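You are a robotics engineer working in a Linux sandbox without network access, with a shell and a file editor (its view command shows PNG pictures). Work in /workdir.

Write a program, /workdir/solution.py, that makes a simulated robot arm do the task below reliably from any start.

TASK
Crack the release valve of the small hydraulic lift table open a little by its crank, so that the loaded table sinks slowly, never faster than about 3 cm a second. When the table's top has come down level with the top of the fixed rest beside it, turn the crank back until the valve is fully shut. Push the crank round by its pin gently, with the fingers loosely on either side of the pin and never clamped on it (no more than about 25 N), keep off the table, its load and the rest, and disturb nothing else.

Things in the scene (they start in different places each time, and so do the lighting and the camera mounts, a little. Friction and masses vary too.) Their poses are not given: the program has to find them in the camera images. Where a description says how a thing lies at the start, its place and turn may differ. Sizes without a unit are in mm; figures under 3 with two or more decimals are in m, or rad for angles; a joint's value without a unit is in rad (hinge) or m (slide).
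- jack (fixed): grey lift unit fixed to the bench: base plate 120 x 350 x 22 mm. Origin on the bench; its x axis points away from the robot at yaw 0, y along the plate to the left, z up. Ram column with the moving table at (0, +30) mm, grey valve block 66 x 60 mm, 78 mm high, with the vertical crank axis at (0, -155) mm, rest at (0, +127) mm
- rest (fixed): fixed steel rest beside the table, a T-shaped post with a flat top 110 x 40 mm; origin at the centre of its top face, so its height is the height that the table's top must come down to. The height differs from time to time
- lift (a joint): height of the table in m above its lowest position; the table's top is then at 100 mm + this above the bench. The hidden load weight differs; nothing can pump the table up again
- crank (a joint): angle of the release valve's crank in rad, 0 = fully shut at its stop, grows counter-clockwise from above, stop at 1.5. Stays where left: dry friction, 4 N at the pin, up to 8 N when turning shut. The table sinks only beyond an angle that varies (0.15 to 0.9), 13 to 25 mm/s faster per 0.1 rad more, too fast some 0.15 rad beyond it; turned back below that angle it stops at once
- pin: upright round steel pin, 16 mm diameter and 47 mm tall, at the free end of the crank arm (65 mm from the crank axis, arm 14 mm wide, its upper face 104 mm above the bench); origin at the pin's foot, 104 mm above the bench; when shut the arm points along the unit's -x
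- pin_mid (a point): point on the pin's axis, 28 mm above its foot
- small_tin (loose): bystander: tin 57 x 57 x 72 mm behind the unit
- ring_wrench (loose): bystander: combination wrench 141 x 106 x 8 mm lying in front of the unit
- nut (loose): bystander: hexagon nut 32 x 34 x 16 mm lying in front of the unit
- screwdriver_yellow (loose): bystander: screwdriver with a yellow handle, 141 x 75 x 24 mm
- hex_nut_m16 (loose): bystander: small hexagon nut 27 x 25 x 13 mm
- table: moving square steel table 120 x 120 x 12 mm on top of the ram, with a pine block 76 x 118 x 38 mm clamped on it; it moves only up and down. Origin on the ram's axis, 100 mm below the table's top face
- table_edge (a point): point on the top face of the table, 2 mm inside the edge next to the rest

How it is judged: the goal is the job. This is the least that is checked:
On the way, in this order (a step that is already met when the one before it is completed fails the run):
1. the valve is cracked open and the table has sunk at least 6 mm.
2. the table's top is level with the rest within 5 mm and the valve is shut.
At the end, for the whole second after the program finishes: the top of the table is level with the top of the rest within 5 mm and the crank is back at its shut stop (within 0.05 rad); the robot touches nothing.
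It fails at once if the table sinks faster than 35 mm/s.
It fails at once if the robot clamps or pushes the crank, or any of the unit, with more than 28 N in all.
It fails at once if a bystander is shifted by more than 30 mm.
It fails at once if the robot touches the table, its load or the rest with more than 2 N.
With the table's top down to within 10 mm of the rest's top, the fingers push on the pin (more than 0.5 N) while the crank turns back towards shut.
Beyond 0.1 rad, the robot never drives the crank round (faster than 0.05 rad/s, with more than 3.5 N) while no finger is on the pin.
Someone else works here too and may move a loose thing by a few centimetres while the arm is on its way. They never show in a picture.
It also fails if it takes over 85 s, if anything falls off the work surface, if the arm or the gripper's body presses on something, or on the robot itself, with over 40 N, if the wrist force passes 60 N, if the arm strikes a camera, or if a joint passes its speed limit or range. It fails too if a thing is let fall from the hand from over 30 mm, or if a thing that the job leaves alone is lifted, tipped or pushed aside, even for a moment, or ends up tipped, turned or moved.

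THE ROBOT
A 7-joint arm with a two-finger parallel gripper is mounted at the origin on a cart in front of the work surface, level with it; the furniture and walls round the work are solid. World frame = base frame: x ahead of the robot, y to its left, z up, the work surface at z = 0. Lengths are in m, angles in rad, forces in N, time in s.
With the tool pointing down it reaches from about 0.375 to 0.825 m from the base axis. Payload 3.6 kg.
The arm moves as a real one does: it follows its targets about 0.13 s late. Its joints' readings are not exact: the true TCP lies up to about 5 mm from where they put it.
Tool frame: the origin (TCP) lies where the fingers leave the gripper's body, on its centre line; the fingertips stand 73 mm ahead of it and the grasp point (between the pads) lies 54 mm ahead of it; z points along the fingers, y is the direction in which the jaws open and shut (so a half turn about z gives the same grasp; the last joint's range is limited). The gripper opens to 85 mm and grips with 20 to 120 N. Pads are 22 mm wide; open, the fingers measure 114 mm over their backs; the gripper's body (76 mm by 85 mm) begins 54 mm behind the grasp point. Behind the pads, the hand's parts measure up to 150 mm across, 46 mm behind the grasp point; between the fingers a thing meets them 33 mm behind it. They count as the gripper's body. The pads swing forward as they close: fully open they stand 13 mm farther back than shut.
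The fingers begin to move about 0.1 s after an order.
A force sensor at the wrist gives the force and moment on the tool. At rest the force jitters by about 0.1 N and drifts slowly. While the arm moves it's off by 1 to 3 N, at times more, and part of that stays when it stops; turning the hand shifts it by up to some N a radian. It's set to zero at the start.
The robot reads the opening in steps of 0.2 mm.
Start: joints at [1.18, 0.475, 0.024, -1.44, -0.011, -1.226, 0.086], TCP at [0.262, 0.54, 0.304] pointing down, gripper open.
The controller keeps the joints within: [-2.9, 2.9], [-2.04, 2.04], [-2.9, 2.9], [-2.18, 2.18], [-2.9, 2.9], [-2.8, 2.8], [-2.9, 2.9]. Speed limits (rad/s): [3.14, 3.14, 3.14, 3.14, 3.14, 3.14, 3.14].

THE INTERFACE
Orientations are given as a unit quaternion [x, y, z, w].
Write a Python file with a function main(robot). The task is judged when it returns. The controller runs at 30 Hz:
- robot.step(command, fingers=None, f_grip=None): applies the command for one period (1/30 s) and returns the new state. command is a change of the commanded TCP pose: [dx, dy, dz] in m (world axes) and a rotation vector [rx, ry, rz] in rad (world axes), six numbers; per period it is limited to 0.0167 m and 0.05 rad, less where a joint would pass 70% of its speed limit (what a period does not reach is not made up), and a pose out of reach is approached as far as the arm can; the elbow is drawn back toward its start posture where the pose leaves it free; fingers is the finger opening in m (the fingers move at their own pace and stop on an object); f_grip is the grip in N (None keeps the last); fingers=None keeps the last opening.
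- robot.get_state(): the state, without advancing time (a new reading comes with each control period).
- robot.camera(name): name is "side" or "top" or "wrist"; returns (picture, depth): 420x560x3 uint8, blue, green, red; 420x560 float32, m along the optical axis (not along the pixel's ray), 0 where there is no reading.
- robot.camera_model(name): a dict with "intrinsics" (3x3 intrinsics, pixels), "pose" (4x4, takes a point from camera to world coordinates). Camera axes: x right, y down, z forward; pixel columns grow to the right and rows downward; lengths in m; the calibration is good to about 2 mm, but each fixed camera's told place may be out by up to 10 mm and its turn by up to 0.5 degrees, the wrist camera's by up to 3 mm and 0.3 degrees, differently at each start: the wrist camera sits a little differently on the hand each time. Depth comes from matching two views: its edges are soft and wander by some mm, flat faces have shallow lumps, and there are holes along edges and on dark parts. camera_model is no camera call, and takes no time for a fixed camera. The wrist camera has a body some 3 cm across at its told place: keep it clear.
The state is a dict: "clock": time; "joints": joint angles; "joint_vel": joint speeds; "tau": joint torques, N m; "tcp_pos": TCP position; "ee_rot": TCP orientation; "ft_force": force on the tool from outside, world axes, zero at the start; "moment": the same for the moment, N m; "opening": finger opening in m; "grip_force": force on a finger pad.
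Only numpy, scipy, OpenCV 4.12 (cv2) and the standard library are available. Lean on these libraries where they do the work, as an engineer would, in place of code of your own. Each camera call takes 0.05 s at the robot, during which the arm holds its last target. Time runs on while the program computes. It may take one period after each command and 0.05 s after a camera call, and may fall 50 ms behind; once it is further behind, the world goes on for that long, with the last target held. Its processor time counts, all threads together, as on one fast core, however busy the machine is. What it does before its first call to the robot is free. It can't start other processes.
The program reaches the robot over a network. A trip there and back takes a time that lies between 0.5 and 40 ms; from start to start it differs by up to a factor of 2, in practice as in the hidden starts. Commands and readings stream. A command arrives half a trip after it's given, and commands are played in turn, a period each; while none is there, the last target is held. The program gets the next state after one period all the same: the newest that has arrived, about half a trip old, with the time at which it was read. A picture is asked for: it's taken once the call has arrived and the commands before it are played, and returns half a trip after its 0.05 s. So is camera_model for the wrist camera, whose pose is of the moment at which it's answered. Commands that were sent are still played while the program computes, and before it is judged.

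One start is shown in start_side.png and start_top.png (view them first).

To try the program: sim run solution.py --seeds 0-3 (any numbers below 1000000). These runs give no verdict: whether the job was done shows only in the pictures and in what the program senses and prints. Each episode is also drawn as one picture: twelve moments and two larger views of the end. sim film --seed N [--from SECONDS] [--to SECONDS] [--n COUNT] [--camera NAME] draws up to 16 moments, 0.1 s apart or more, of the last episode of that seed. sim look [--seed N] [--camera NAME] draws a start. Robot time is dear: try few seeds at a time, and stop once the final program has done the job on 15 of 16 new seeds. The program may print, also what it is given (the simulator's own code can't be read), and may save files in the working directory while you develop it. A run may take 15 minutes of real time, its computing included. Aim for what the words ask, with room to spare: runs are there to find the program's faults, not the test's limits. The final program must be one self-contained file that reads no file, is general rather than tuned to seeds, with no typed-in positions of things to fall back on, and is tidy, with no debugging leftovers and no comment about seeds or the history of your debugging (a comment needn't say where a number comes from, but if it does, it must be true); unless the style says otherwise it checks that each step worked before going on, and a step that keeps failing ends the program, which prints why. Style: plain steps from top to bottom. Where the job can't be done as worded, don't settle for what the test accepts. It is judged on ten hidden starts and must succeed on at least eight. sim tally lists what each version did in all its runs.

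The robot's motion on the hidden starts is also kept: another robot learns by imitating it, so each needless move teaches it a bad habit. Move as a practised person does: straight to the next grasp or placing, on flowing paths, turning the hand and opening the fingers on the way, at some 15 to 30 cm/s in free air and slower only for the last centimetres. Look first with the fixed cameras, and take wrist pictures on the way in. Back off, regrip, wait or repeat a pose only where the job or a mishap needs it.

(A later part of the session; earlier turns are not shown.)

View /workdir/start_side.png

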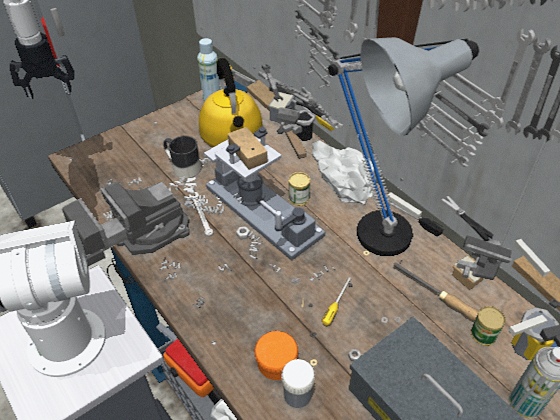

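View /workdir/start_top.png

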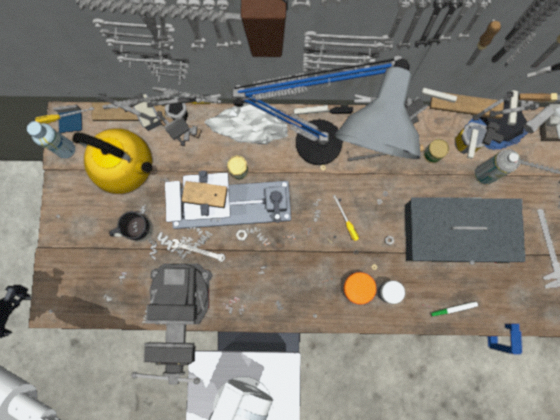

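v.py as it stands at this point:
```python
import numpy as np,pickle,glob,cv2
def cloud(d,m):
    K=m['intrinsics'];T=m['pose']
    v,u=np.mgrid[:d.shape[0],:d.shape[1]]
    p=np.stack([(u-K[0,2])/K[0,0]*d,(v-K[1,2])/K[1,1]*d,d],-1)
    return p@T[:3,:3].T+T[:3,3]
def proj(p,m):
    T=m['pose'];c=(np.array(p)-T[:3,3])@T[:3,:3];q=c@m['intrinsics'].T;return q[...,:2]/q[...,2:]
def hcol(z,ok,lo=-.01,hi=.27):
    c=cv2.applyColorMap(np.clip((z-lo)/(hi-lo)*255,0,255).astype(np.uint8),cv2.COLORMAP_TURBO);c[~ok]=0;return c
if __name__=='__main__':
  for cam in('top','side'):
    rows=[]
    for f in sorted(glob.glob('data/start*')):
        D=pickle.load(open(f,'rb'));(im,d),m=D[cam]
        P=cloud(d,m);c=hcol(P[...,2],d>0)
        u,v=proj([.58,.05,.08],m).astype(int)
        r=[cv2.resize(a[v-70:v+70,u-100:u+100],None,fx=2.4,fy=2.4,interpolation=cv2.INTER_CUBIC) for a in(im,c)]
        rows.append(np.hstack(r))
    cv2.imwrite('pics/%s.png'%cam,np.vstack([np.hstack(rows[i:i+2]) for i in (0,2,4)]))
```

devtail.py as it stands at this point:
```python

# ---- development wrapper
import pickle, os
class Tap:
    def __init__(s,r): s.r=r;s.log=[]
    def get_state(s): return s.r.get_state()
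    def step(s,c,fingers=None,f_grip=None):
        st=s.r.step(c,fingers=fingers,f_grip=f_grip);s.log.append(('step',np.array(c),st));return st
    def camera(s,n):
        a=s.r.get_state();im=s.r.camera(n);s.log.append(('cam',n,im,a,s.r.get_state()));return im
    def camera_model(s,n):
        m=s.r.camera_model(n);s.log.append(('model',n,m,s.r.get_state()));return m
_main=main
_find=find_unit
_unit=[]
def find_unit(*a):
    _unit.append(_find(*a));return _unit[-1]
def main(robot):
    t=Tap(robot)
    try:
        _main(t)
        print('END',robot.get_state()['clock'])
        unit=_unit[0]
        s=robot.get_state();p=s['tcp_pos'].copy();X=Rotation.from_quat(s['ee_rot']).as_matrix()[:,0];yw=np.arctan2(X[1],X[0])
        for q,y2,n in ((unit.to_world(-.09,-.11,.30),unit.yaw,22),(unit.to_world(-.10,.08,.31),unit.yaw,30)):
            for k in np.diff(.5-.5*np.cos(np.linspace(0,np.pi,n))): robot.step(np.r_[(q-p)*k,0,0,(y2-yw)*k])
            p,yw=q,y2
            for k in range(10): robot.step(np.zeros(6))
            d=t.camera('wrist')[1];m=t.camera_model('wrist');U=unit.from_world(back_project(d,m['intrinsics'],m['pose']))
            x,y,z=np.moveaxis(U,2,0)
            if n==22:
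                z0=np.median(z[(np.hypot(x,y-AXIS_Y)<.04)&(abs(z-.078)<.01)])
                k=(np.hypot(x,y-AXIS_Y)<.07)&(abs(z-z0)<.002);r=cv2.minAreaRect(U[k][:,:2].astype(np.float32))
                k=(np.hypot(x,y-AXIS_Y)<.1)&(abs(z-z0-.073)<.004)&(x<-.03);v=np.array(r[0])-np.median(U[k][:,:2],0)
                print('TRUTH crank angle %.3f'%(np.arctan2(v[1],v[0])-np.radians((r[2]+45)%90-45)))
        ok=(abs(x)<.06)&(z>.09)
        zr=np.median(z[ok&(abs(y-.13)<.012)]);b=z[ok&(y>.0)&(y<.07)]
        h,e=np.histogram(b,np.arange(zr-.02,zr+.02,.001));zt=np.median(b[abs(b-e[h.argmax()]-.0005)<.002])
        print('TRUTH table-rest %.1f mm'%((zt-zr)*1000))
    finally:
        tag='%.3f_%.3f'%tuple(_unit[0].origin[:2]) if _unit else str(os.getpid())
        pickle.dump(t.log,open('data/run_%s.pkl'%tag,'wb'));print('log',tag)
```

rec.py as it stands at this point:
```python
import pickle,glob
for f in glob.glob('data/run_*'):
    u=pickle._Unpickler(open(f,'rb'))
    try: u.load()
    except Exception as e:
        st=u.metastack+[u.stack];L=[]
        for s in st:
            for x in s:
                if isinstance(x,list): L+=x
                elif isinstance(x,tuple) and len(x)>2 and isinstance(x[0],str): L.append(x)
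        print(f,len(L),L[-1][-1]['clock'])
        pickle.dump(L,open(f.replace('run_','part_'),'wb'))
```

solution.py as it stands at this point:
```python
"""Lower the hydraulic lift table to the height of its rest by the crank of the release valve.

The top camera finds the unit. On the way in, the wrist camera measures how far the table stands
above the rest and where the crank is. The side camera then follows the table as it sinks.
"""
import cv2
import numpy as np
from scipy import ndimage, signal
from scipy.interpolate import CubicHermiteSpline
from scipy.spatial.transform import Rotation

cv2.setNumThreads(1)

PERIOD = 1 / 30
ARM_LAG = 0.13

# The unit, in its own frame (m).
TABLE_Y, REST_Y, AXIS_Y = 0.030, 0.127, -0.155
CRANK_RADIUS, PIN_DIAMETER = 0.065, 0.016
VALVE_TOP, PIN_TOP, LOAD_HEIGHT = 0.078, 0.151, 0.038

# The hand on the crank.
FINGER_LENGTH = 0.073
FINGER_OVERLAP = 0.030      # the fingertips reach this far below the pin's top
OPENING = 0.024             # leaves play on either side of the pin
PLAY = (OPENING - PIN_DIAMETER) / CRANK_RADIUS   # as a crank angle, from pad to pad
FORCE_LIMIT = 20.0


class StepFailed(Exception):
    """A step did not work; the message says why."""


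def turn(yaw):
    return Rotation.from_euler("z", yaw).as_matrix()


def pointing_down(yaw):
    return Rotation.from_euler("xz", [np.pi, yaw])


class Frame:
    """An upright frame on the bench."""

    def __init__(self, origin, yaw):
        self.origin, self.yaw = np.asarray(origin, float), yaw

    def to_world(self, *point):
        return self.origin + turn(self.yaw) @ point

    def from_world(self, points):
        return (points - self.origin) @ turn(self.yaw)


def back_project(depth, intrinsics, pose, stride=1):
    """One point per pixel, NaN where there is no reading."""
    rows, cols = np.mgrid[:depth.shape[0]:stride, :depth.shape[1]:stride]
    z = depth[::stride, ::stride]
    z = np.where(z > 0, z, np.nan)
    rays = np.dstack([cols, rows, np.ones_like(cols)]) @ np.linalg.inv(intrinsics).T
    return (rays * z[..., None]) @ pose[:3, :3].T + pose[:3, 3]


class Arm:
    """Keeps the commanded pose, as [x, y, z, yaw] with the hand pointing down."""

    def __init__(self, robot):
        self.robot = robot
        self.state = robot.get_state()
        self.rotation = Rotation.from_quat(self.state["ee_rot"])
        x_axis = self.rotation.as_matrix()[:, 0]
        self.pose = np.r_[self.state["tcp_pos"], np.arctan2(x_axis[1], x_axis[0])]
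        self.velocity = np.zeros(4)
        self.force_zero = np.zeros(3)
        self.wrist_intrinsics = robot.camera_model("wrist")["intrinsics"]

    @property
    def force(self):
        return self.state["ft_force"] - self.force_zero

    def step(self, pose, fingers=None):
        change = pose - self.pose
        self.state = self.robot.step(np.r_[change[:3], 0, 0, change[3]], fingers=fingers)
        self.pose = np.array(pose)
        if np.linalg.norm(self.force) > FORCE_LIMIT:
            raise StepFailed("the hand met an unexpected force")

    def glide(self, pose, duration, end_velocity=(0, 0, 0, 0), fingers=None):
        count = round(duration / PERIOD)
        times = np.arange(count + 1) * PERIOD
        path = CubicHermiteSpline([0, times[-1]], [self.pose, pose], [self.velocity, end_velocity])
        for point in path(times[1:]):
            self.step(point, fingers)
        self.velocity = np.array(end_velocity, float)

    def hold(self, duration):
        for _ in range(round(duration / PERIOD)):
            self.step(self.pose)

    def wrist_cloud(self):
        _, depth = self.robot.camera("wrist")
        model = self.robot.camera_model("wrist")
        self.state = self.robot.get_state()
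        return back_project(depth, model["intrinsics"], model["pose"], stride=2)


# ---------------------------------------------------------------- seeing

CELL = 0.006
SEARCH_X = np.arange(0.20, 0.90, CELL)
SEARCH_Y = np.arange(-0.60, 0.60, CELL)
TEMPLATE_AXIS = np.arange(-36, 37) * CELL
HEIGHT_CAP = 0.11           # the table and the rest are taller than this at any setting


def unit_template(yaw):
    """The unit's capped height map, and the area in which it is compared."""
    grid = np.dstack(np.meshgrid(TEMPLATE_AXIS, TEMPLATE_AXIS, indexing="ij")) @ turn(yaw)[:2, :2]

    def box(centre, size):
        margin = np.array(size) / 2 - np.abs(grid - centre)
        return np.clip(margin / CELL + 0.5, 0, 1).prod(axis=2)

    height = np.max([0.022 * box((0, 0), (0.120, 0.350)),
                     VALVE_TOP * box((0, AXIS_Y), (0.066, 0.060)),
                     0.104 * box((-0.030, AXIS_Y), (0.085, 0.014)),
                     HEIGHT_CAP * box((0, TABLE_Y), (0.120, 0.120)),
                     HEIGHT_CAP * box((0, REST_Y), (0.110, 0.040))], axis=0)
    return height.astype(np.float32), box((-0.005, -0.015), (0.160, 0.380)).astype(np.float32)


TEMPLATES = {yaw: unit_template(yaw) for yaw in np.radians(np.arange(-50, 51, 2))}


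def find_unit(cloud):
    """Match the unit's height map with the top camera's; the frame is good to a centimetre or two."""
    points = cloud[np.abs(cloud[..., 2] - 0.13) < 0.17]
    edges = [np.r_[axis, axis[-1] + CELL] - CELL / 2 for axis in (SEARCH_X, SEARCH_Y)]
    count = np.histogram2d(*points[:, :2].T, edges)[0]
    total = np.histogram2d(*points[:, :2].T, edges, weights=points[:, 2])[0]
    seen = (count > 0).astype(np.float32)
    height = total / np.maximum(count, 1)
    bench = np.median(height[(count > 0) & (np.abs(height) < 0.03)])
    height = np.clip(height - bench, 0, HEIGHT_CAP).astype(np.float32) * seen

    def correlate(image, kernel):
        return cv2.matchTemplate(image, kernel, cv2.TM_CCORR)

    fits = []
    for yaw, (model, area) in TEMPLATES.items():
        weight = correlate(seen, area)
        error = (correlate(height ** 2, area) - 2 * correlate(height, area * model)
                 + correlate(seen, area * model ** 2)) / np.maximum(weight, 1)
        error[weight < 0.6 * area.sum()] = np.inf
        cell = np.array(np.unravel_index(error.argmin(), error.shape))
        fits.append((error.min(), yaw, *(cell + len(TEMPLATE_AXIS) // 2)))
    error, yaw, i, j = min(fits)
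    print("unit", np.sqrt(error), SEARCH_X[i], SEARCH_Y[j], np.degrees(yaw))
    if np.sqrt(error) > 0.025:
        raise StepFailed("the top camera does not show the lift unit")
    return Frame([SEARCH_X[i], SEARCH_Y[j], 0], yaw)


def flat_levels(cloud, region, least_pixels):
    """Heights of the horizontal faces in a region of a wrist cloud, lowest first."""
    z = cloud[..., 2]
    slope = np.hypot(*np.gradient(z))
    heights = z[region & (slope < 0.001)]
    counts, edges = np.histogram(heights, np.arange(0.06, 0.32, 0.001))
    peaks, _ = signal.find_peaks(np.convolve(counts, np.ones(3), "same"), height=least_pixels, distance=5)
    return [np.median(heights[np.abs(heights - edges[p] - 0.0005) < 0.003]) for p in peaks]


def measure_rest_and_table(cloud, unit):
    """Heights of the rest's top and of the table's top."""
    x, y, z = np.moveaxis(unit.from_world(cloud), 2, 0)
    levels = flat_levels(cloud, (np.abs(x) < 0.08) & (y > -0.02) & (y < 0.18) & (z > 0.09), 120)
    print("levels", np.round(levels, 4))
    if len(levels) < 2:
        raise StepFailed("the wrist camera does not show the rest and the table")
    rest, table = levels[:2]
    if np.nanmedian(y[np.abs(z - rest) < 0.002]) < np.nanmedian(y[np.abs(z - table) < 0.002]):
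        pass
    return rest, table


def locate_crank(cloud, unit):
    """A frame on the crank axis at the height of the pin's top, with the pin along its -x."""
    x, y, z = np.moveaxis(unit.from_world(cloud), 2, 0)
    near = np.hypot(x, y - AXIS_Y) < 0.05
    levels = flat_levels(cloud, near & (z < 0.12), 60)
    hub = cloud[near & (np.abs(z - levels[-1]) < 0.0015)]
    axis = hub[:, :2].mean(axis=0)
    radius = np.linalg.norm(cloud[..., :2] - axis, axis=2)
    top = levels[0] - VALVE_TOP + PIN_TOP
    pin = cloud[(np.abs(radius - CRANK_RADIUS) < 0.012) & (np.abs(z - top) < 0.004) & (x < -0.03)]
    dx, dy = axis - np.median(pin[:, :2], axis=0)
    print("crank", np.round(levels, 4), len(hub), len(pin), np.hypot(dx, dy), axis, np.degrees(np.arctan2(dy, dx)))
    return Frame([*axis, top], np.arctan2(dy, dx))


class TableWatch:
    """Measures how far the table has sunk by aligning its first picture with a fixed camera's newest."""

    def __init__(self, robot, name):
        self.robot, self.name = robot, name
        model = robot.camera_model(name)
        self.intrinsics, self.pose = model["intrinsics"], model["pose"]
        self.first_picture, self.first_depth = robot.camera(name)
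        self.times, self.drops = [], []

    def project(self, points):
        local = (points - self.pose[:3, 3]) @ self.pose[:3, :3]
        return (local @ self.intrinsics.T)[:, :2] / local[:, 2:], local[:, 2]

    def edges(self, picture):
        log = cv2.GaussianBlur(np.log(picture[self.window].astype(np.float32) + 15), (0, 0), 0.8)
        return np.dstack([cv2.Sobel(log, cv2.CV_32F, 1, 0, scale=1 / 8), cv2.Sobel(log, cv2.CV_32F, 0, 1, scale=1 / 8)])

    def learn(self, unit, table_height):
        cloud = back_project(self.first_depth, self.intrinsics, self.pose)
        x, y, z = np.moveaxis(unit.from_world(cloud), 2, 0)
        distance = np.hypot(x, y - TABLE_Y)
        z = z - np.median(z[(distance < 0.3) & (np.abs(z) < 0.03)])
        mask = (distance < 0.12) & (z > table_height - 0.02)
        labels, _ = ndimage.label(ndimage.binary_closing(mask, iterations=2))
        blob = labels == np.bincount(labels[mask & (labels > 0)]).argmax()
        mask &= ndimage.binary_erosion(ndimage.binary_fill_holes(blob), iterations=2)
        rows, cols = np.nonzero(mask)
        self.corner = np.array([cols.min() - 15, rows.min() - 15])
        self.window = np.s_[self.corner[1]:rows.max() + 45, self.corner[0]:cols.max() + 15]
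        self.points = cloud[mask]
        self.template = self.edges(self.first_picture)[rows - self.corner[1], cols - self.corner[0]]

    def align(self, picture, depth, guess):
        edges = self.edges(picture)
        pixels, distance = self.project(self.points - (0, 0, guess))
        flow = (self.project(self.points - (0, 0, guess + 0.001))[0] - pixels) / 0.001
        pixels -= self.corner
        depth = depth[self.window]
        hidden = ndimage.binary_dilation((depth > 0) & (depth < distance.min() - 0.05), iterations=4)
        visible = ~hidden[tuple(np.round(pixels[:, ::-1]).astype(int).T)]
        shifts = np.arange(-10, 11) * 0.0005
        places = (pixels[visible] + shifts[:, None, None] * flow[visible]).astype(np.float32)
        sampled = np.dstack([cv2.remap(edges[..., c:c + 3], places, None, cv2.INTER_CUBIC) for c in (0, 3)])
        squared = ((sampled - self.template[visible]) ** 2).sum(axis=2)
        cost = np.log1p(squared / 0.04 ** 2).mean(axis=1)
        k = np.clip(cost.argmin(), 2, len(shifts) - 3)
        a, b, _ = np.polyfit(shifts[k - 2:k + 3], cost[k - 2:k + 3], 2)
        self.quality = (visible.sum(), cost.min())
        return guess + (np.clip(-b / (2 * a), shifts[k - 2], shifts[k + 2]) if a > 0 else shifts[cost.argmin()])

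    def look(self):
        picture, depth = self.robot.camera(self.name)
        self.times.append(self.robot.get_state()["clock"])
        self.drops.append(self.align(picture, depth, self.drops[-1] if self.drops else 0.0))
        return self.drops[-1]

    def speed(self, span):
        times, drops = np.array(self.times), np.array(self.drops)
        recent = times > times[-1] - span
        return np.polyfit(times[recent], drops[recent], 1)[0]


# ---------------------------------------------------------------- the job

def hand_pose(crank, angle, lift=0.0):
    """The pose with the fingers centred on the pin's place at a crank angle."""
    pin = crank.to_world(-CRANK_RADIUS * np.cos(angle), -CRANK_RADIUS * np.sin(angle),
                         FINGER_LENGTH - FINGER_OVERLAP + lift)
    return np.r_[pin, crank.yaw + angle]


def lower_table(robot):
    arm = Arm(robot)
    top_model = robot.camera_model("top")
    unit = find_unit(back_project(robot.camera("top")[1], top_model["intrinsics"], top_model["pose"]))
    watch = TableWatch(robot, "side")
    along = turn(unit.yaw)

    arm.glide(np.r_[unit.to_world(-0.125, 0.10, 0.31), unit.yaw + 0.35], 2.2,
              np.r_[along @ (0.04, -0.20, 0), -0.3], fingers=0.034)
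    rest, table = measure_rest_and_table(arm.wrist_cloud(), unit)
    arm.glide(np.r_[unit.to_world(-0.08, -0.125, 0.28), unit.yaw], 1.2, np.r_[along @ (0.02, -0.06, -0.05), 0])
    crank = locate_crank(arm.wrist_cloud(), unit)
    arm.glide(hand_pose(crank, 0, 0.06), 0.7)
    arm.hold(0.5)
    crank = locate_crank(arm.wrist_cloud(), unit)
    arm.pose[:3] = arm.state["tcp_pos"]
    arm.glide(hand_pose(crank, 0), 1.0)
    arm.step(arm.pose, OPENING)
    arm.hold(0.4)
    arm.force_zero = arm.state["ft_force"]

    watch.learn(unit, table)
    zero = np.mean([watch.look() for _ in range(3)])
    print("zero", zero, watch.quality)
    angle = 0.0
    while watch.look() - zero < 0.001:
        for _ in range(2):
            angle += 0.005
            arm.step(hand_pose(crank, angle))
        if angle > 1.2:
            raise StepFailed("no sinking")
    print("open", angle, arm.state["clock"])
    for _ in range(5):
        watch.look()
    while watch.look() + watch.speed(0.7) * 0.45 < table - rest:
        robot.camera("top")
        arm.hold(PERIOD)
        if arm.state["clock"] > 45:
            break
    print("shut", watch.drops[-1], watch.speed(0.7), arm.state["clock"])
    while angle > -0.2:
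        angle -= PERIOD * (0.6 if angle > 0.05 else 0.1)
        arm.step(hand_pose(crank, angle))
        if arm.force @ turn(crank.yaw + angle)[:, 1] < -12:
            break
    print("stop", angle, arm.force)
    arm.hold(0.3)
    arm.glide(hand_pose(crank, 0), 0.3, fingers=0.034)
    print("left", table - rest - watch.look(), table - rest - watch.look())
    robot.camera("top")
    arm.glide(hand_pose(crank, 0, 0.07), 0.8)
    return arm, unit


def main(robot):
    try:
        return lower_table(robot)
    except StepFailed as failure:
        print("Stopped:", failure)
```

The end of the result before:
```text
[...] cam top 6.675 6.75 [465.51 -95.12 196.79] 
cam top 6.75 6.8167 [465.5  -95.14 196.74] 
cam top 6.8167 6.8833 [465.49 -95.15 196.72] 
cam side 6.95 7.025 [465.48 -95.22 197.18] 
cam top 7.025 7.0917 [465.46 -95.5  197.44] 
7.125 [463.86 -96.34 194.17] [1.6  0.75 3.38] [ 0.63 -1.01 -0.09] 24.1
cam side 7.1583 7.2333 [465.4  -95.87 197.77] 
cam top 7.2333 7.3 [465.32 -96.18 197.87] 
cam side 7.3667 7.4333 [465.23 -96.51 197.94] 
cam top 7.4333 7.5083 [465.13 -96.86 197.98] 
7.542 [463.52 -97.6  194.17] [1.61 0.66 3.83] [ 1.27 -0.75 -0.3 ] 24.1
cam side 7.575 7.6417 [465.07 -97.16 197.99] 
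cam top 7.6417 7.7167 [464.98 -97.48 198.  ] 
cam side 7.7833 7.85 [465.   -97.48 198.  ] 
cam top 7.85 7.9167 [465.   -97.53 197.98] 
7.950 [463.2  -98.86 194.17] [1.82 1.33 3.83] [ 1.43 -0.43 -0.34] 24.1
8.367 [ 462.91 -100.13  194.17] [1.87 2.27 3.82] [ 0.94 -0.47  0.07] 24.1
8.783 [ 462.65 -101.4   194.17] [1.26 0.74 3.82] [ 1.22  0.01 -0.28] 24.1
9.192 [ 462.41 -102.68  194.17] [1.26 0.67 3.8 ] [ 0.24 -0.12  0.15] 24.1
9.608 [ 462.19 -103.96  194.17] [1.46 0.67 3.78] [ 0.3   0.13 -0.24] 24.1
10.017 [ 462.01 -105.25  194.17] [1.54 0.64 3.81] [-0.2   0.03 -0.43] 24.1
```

```bash
cd /workdir; python3 - <<'E'
s=open('devtail.py').read()
s=s.replace("""im=s.r.camera(n);s.log.append(('cam',n,im,a,s.r.get_state()));return im""",
"""im=s.r.camera(n);keep=im
        if n!='wrist' and n in s.seen:
            m=s.r.camera_model(n);T=m['pose'];q=m['intrinsics']@((_unit[0].to_world(0,.03,.18)-T[:3,3])@T[:3,:3]);u,v=(q[:2]/q[2]).astype(int)
            w=np.s_[v-60:v+65,u-60:u+60];keep=(im[0][w].copy(),im[1][w].copy(),w)
        if _unit: s.seen.add(n)
        s.log.append(('cam',n,keep,a,s.r.get_state()));return im""").replace("s.log=[]","s.log=[];s.seen=set()")
s=s.replace("""        s=robot.get_state();p=""","""        if robot.get_state()['tcp_pos'][2]<.235:
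            for k in range(15): robot.step(np.zeros(6),fingers=.05)
            for k in range(20): robot.step([0,0,.003,0,0,0])
            for k in range(10): robot.step(np.zeros(6))
        s=robot.get_state();p=""")
open('devtail.py','w').write(s)
E
sed -i -e 's/while angle > -0.2:/while angle > -0.3:/' -e 's/< -12:/< -14:/' -e 's/^FORCE_LIMIT = 20/FORCE_LIMIT = 25/' -e 's/fingers=fingers)$/fingers=fingers, f_grip=20)/' -e '/^    arm.hold(0.3)/d' solution.py
sed -e 's/TableWatch(robot, "side")/TableWatch(robot, "top"); robot.camera("side"); robot.camera_model("side")/' -e 's/^\( *\)robot.camera("top")$/\1robot.camera("side")/' -e 's/^        if angle > 1.2:/        robot.camera("side")\n&/' -e 's/zero < 0.001/zero < 0.002/' -e 's/angle += 0.005/angle += 0.007/' solution.py > dev.py; cat devtail.py >> dev.py; time sim run dev.py --seeds 0,1,2
```

```text
seed 0: ran (32.22 s, 0.13 s of it while the program computed)
  peaks (forces smoothed over 0.04 s; joint_speed as a share of its limit): {'wrist_N': 16.92, 'joint_speed': 0.4}
  printed:
    unit 0.020401185 0.5900000000000003 0.04200000000000059 -16.0
    levels [0.1368 0.1827 0.2205 0.2272 0.2342]
    crank [0.0779 0.1077] 361 94 0.06283740669104693 [ 0.52776423 -0.11780713] -17.653739407473974
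    crank [0.0816 0.1115] 462 136 0.06238524663769131 [ 0.52801863 -0.11349824] -16.61131734816992
    zero -0.00011104371771491745 (np.int64(1274), np.float32(0.048767485))
    open 0.7840000000000006 18.3
    shut 0.042250482770575123 0.010824872175250326 22.25
    stop -0.3026666666666665 [ -8.58281153 -10.04102947   8.24560508]
    left -0.0013963854191120575 -0.003077732920854351
    END 28.325
    TRUTH crank angle -0.007
    TRUTH table-rest -2.1 mm
    log 0.590_0.042
seed 1: ran (27.88 s, 0.18 s of it while the program computed)
  peaks (forces smoothed over 0.04 s; joint_speed as a share of its limit): {'wrist_N': 18.45, 'joint_speed': 0.32}
  printed:
    unit 0.019059984 0.5600000000000003 0.0540000000000006 4.0
    levels [0.1402 0.1786 0.2165]
    crank [0.0771 0.1073] 386 107 0.06365034785382263 [ 0.57404957 -0.12811187] 2.9596699354668172
    crank [0.0801 0.11  ] 473 127 0.06267797116162874 [ 0.5710779  -0.12282719] 3.9016772974784475
    zero -0.00016336440468506737 (np.int64(1291), np.float32(0.14823581))
    open 0.6440000000000005 16.3167
    shut 0.032757287757070326 0.0141488501564763 18.8917
    stop -0.22933333333333286 [  5.69619312 -15.59218396  -5.71996813]
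    left 0.0006022299012299892 -0.0019186502744692607
    END 24.0083
    TRUTH crank angle 0.005
    TRUTH table-rest -1.9 mm
    log 0.560_0.054
seed 2: ran (32.71 s, 0.16 s of it while the program computed)
  peaks (forces smoothed over 0.04 s; joint_speed as a share of its limit): {'wrist_N': 16.05, 'joint_speed': 0.41}
  printed:
    unit 0.020778101 0.5600000000000003 0.0480000000000006 -16.0
    levels [0.1255 0.1769 0.2149 0.2214]
    crank [0.0754 0.1054] 365 97 0.06330587022920445 [ 0.5043792  -0.11900043] -16.942721285303126
    crank [0.0792 0.1093] 481 135 0.06347362852988965 [ 0.50588294 -0.11304958] -15.73477055177206
    zero -0.00010354473796429949 (np.int64(1199), np.float32(0.04443205))
    open 0.7700000000000006 18.8667
    shut 0.04729974464213112 0.009946033509028136 22.925
    stop -0.2933333333333331 [ -6.96668072 -12.36352609   5.89496126]
    left -0.0009322769492887198 -0.004132471159582152
    END 28.7917
    TRUTH crank angle -0.015
    TRUTH table-rest -4.7 mm
    log 0.560_0.048
seed 0 drawn, picture: /workdir/pics/film_14_0.png
seed 1 drawn, picture: /workdir/pics/film_14_1.png
seed 2 drawn, picture: /workdir/pics/film_14_2.png
3 run

real	9m18.725s
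user	0m0.083s
sys	0m0.021s
```

```bash
cd /workdir; cat > a2.py <<'E'
from v import *
import sys,solution as S
from scipy.spatial.transform import Rotation as Rot
np.set_printoptions(precision=2,suppress=True,linewidth=200)
def plot(series,W=900,H=330,title=''):
    c=np.full((H,W,3),255,np.uint8);xs=np.concatenate([s[0] for s in series]);ys=np.concatenate([s[1] for s in series])
    x0,x1,y0,y1=xs.min(),xs.max(),ys.min(),ys.max()+1e-9
    X=lambda x:(40+(np.asarray(x)-x0)/(x1-x0)*(W-50)).astype(int);Y=lambda y:(H-20-(np.asarray(y)-y0)/(y1-y0)*(H-40)).astype(int)
    def ticks(a,b):
        st=10**np.floor(np.log10((b-a)/4));st*=[k for k in(1,2,5,10) if (b-a)/(st*k)<14][0];return np.arange(np.ceil(a/st)*st,b,st)
    for t in ticks(x0,x1): cv2.line(c,(int(X(t)),0),(int(X(t)),H),(225,)*3);cv2.putText(c,'%g'%round(t,4),(int(X(t)),H-4),0,.4,0)
    for t in ticks(y0,y1): cv2.line(c,(0,int(Y(t))),(W,int(Y(t))),(225,)*3);cv2.putText(c,'%g'%round(t,4),(0,int(Y(t))),0,.4,0)
    for s,col in zip(series,[(255,0,0),(0,0,255),(0,150,0),(0,0,0),(200,0,200)]): cv2.polylines(c,[np.c_[X(s[0]),Y(s[1])].astype(np.int32)],False,col,1,cv2.LINE_AA)
    cv2.putText(c,title,(60,14),0,.5,0);return c
def replay(L,name,unit,table):
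    m=[l[2] for l in L if l[0]=='model' and l[1]==name][0];fr=[l for l in L if l[0]=='cam' and l[1]==name]
    full=[l for l in fr if len(l[2])==2][-1]
    def pic(l):
        if len(l[2])==2: return l[2]
        a,d=full[2][0].copy(),full[2][1].copy();a[l[2][2]]=l[2][0];d[l[2][2]]=l[2][1];return a,d
    class R:
        k=fr.index(full) if 0 else [i for i,l in enumerate(fr) if l is full][0]-1
        def camera_model(s,n): return m
        def camera(s,n): s.k+=1;return pic(fr[s.k])
        def get_state(s): return fr[s.k][-1]
    r=R();w=S.TableWatch(r,name);w.learn(unit,table);q=[]
    while r.k<len(fr)-1: w.look();q.append(w.quality)
    return np.array(w.times),np.array(w.drops)*1000,np.array(q),fr,w
def setup(L):
    m=[l[2] for l in L if l[0]=='model' and l[1]=='top'][0];d=[l[2][1] for l in L if l[0]=='cam' and l[1]=='top'][0]
    unit=S.find_unit(S.back_project(d,m['intrinsics'],m['pose']))
    W=[S.back_project(l[2][1],L[i+1][2]['intrinsics'],L[i+1][2]['pose'],2) for i,l in enumerate(L) if l[0]=='cam' and l[1]=='wrist']
    return unit,W
if __name__=='__main__':
  rows=[];ims=[]
  for f in sorted(glob.glob('data/run_*')):
    L=pickle.load(open(f,'rb'));unit,W=setup(L);rest,table=S.measure_rest_and_table(W[0],unit);crank=S.locate_crank(W[2],unit)
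    t1,d1,q1,f1,_=replay(L,'top',unit,table);t2,d2,q2,f2,_=replay(L,'side',unit,table)
    print(f,(table-rest)*1000,'top left',(table-rest)*1000-d1[-1],'side left',(table-rest)*1000-d2[-1],q2[::12].T)
    st=[l[2] for l in L if l[0]=='step' and l[2]['clock']>6.5];t=np.array([s['clock'] for s in st])
    p=crank.from_world(np.array([s['tcp_pos'] for s in st]));ang=np.arctan2(-p[:,1],-p[:,0])
    F=np.array([(s['ft_force']-st[0]['ft_force'])@S.turn(crank.yaw+a) for s,a in zip(st,ang)]);op=np.array([s['opening'] for s in st])*1000
    k=t<t[-1]-.8
    rows.append(np.hstack([plot([(ang[k],F[k,1]),(ang[k],F[k,0]),(ang[k],F[k,2]),(ang[k],op[k]-24)],title='Ft(b) Fr(r) Fz(g) open(k) vs angle'),
       plot([(t1,d1),(t2,d2),(t,ang*50),(t2,(d2-np.interp(t2,t1,d1))*10)],title='top(b) side(r) angle*50 10*diff')]))
    ims.append(np.hstack([cv2.resize(l[2][0],None,fx=3,fy=3,interpolation=0) for l in(f2[3],f2[len(f2)//2],f2[-8],f1[3],f1[-8])]))
  cv2.imwrite('pics/p.png',np.vstack(rows));cv2.imwrite('pics/i.png',np.vstack(ims))
E
python3 a2.py
```

View /workdir/pics/p.png

View /workdir/pics/i.png

```text
unit 0.020778101 0.5600000000000003 0.0480000000000006 -16.0
levels [0.13 0.18 0.21 0.22]
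crank [0.08 0.11] 481 135 0.06347362852988965 [ 0.51 -0.11] -15.73477055177206
data/run_0.560_0.048.pkl 51.367467692842396 top left -4.132471159582153 side left -0.8803725080508897 [[294.   280.   222.   311.   334.   501.   545.  ]
 [  0.48   0.78   0.42   0.92   0.57   1.06   1.17]]
unit 0.019059984 0.5600000000000003 0.0540000000000006 4.0
levels [0.14 0.18 0.22]
crank [0.08 0.11] 473 127 0.06267797116162874 [ 0.57 -0.12] 3.9016772974784475
data/run_0.560_0.054.pkl 38.35951765830031 top left -1.9186502744692646 side left 1.267513980870639 [[1228.   1362.   1413.   1457.   1460.  ]
 [   0.42    0.32    0.2     0.17    0.46]]
unit 0.020401185 0.5900000000000003 0.04200000000000059 -16.0
levels [0.14 0.18 0.22 0.23 0.23]
crank [0.08 0.11] 462 136 0.06238524663769131 [ 0.53 -0.11] -16.61131734816992
data/run_0.590_0.042.pkl 45.85409735146306 top left -3.077732920854352 side left 0.03923229549528173 [[214.   177.   207.   302.   443.   582.   588.  ]
 [  0.22   0.15   0.18   0.17   0.21   0.66   0.75]]
```

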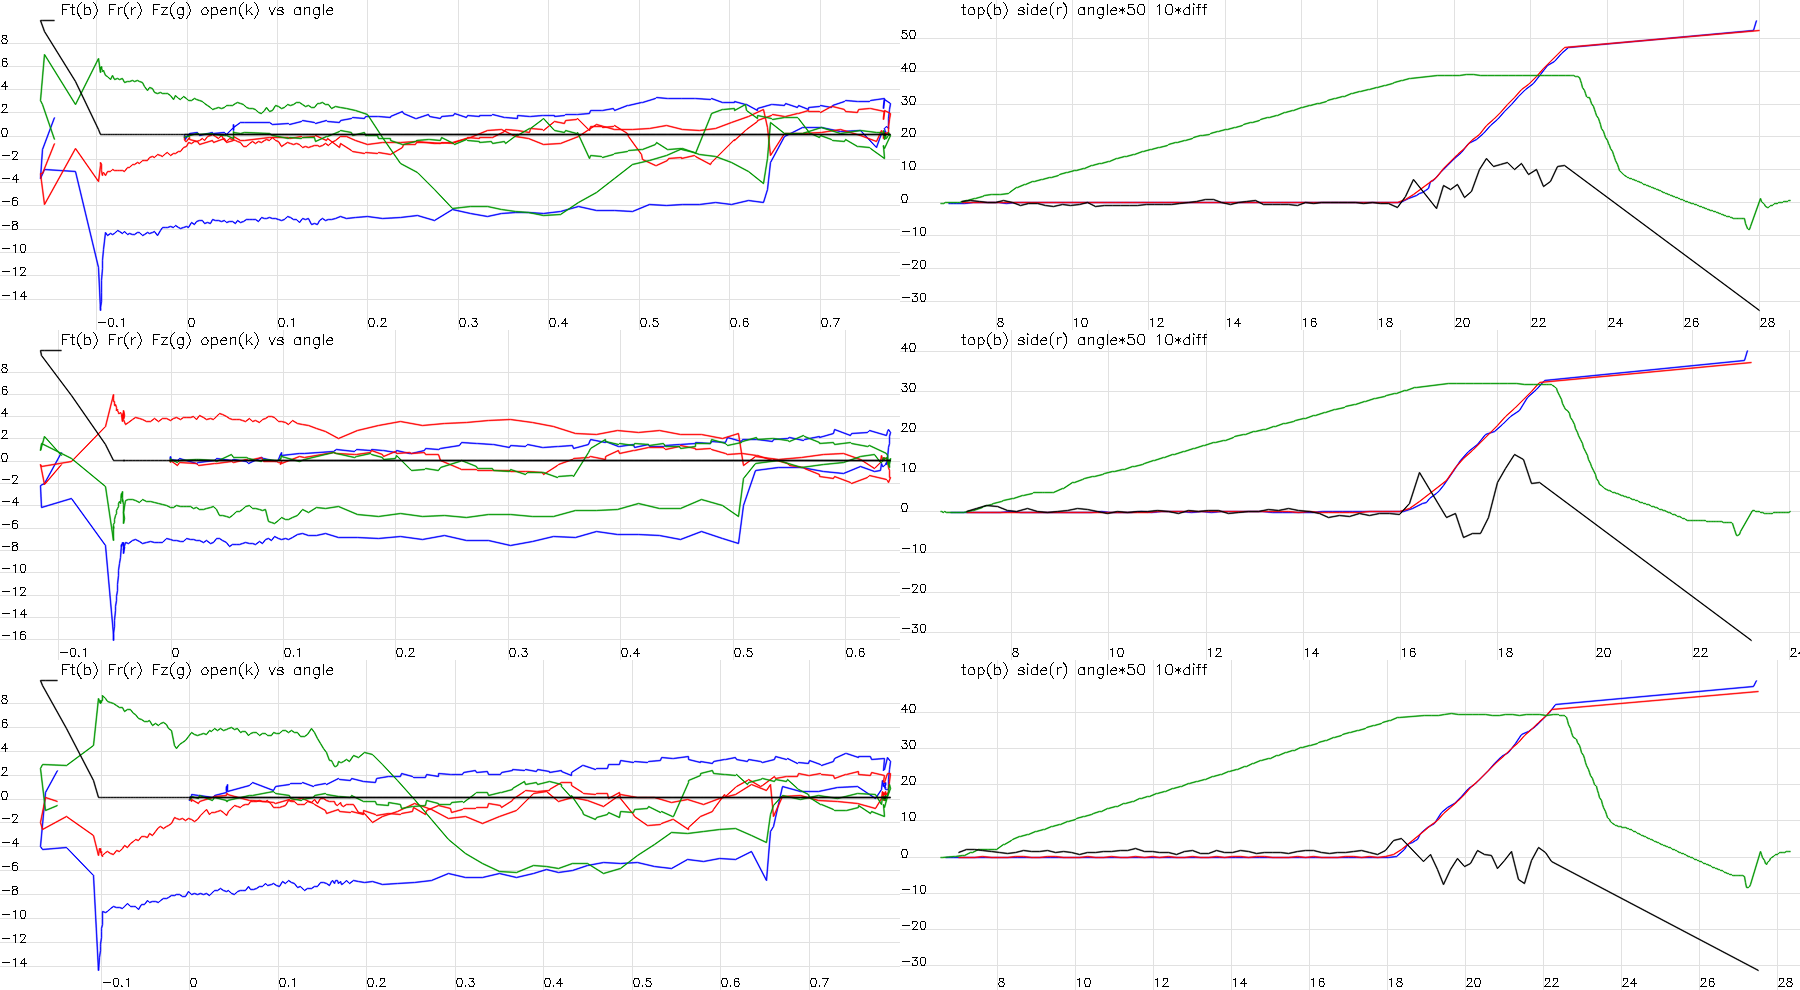

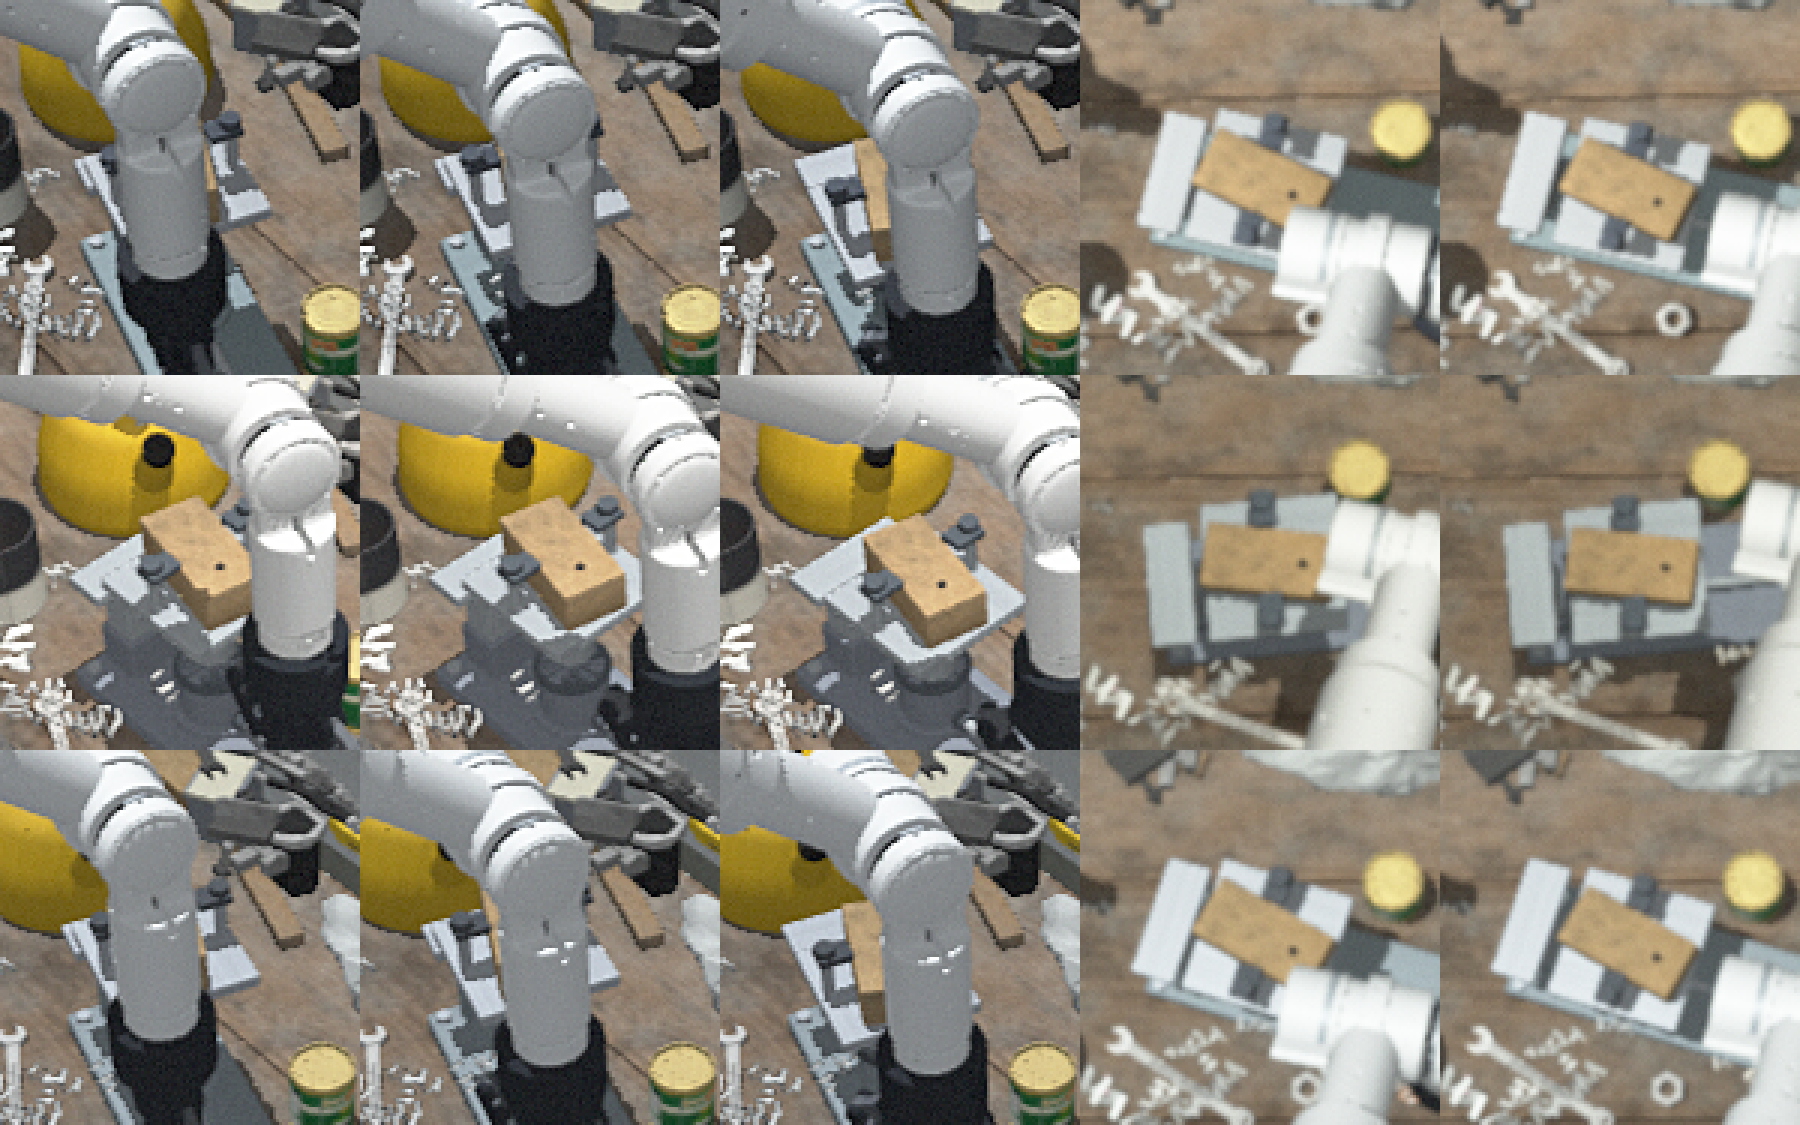

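```bash
cd /workdir; cat > a3.py <<'E'
from a2 import *
truth={'0.560_0.048':-4.7,'0.560_0.054':-1.9,'0.590_0.042':-2.1}
rows=[]
for f in sorted(glob.glob('data/run_*')):
    L=pickle.load(open(f,'rb'));unit,W=setup(L);rest,table=S.measure_rest_and_table(W[0],unit)
    row=[]
    for name in('side','top'):
        t,d,q,fr,w=replay(L,name,unit,table)
        def pic(l):
            a,dd=w.first_picture.copy(),w.first_depth.copy();a[l[2][2]]=l[2][0];dd[l[2][2]]=l[2][1];return a,dd
        g=d[-1]/1000
        for _ in range(3): g=w.align(*pic(fr[-1]),g)
        print(f,name,'left %.2f'%((table-rest-g)*1000),'truth',truth[f[9:-4]],w.quality, 'flow px/mm',(w.project(w.points[:1]-(0,0,.001))[0]-w.project(w.points[:1])[0]))
        ser=[]
        for l,gg in((fr[5],0),(fr[-9],d[-9]/1000),(fr[-4],d[-4]/1000),(fr[-1],g)):
            ds=np.arange(-.01,.065,.001);cs=[]
            p,dep=pic(l);e=w.edges(p);dep=dep[w.window];hid=S.ndimage.binary_dilation((dep>0)&(dep<w.project(w.points-(0,0,gg))[1].min()-.05),iterations=4)
            px=w.project(w.points-(0,0,gg))[0]-w.corner;vis=~hid[tuple(np.round(px[:,::-1]).astype(int).T)]
            for x in ds:
                px=(w.project(w.points[vis]-(0,0,x))[0]-w.corner).astype(np.float32)[None]
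                s=np.dstack([cv2.remap(e[...,c:c+3],px,None,cv2.INTER_CUBIC) for c in(0,3)])[0]
                cs.append(np.log1p(((s-w.template[vis])**2).sum(1)/.04**2).mean())
            ser.append((ds*1000,np.array(cs)))
        row.append(plot(ser,600,330,name))
        a=w.first_picture.copy();px=np.round(w.project(w.points)[0]).astype(int);m=np.zeros(a.shape[:2],np.uint8);m[px[:,1],px[:,0]]=1
        m=S.ndimage.binary_fill_holes(m).astype(np.uint8)
        a=cv2.resize(a[w.window][:66,:],None,fx=5,fy=5,interpolation=0);m=cv2.resize(m[w.window][:66],None,fx=5,fy=5,interpolation=0)
        cv2.drawContours(a,cv2.findContours(m,0,1)[0],-1,(0,0,255));row.append(cv2.resize(a,(420,330)))
    rows.append(np.hstack(row))
cv2.imwrite('pics/p.png',np.vstack(rows))
E
python3 a3.py | grep left
```

View /workdir/pics/p.png

```text
data/run_0.560_0.048.pkl side left -5.01 truth -4.7 (np.int64(232), np.float32(1.8465772)) flow px/mm [[0.03 0.31]]
data/run_0.560_0.048.pkl top left -4.15 truth -4.7 (np.int64(1094), np.float32(0.23080483)) flow px/mm [[0.06 0.07]]
data/run_0.560_0.054.pkl side left -2.38 truth -1.9 (np.int64(1226), np.float32(0.6418643)) flow px/mm [[0.03 0.31]]
data/run_0.560_0.054.pkl top left -1.91 truth -1.9 (np.int64(1184), np.float32(0.34793967)) flow px/mm [[0.05 0.07]]
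data/run_0.590_0.042.pkl side left -3.10 truth -2.1 (np.int64(157), np.float32(1.2365845)) flow px/mm [[0.02 0.32]]
data/run_0.590_0.042.pkl top left -3.07 truth -2.1 (np.int64(1152), np.float32(0.19247267)) flow px/mm [[0.05 0.08]]
```

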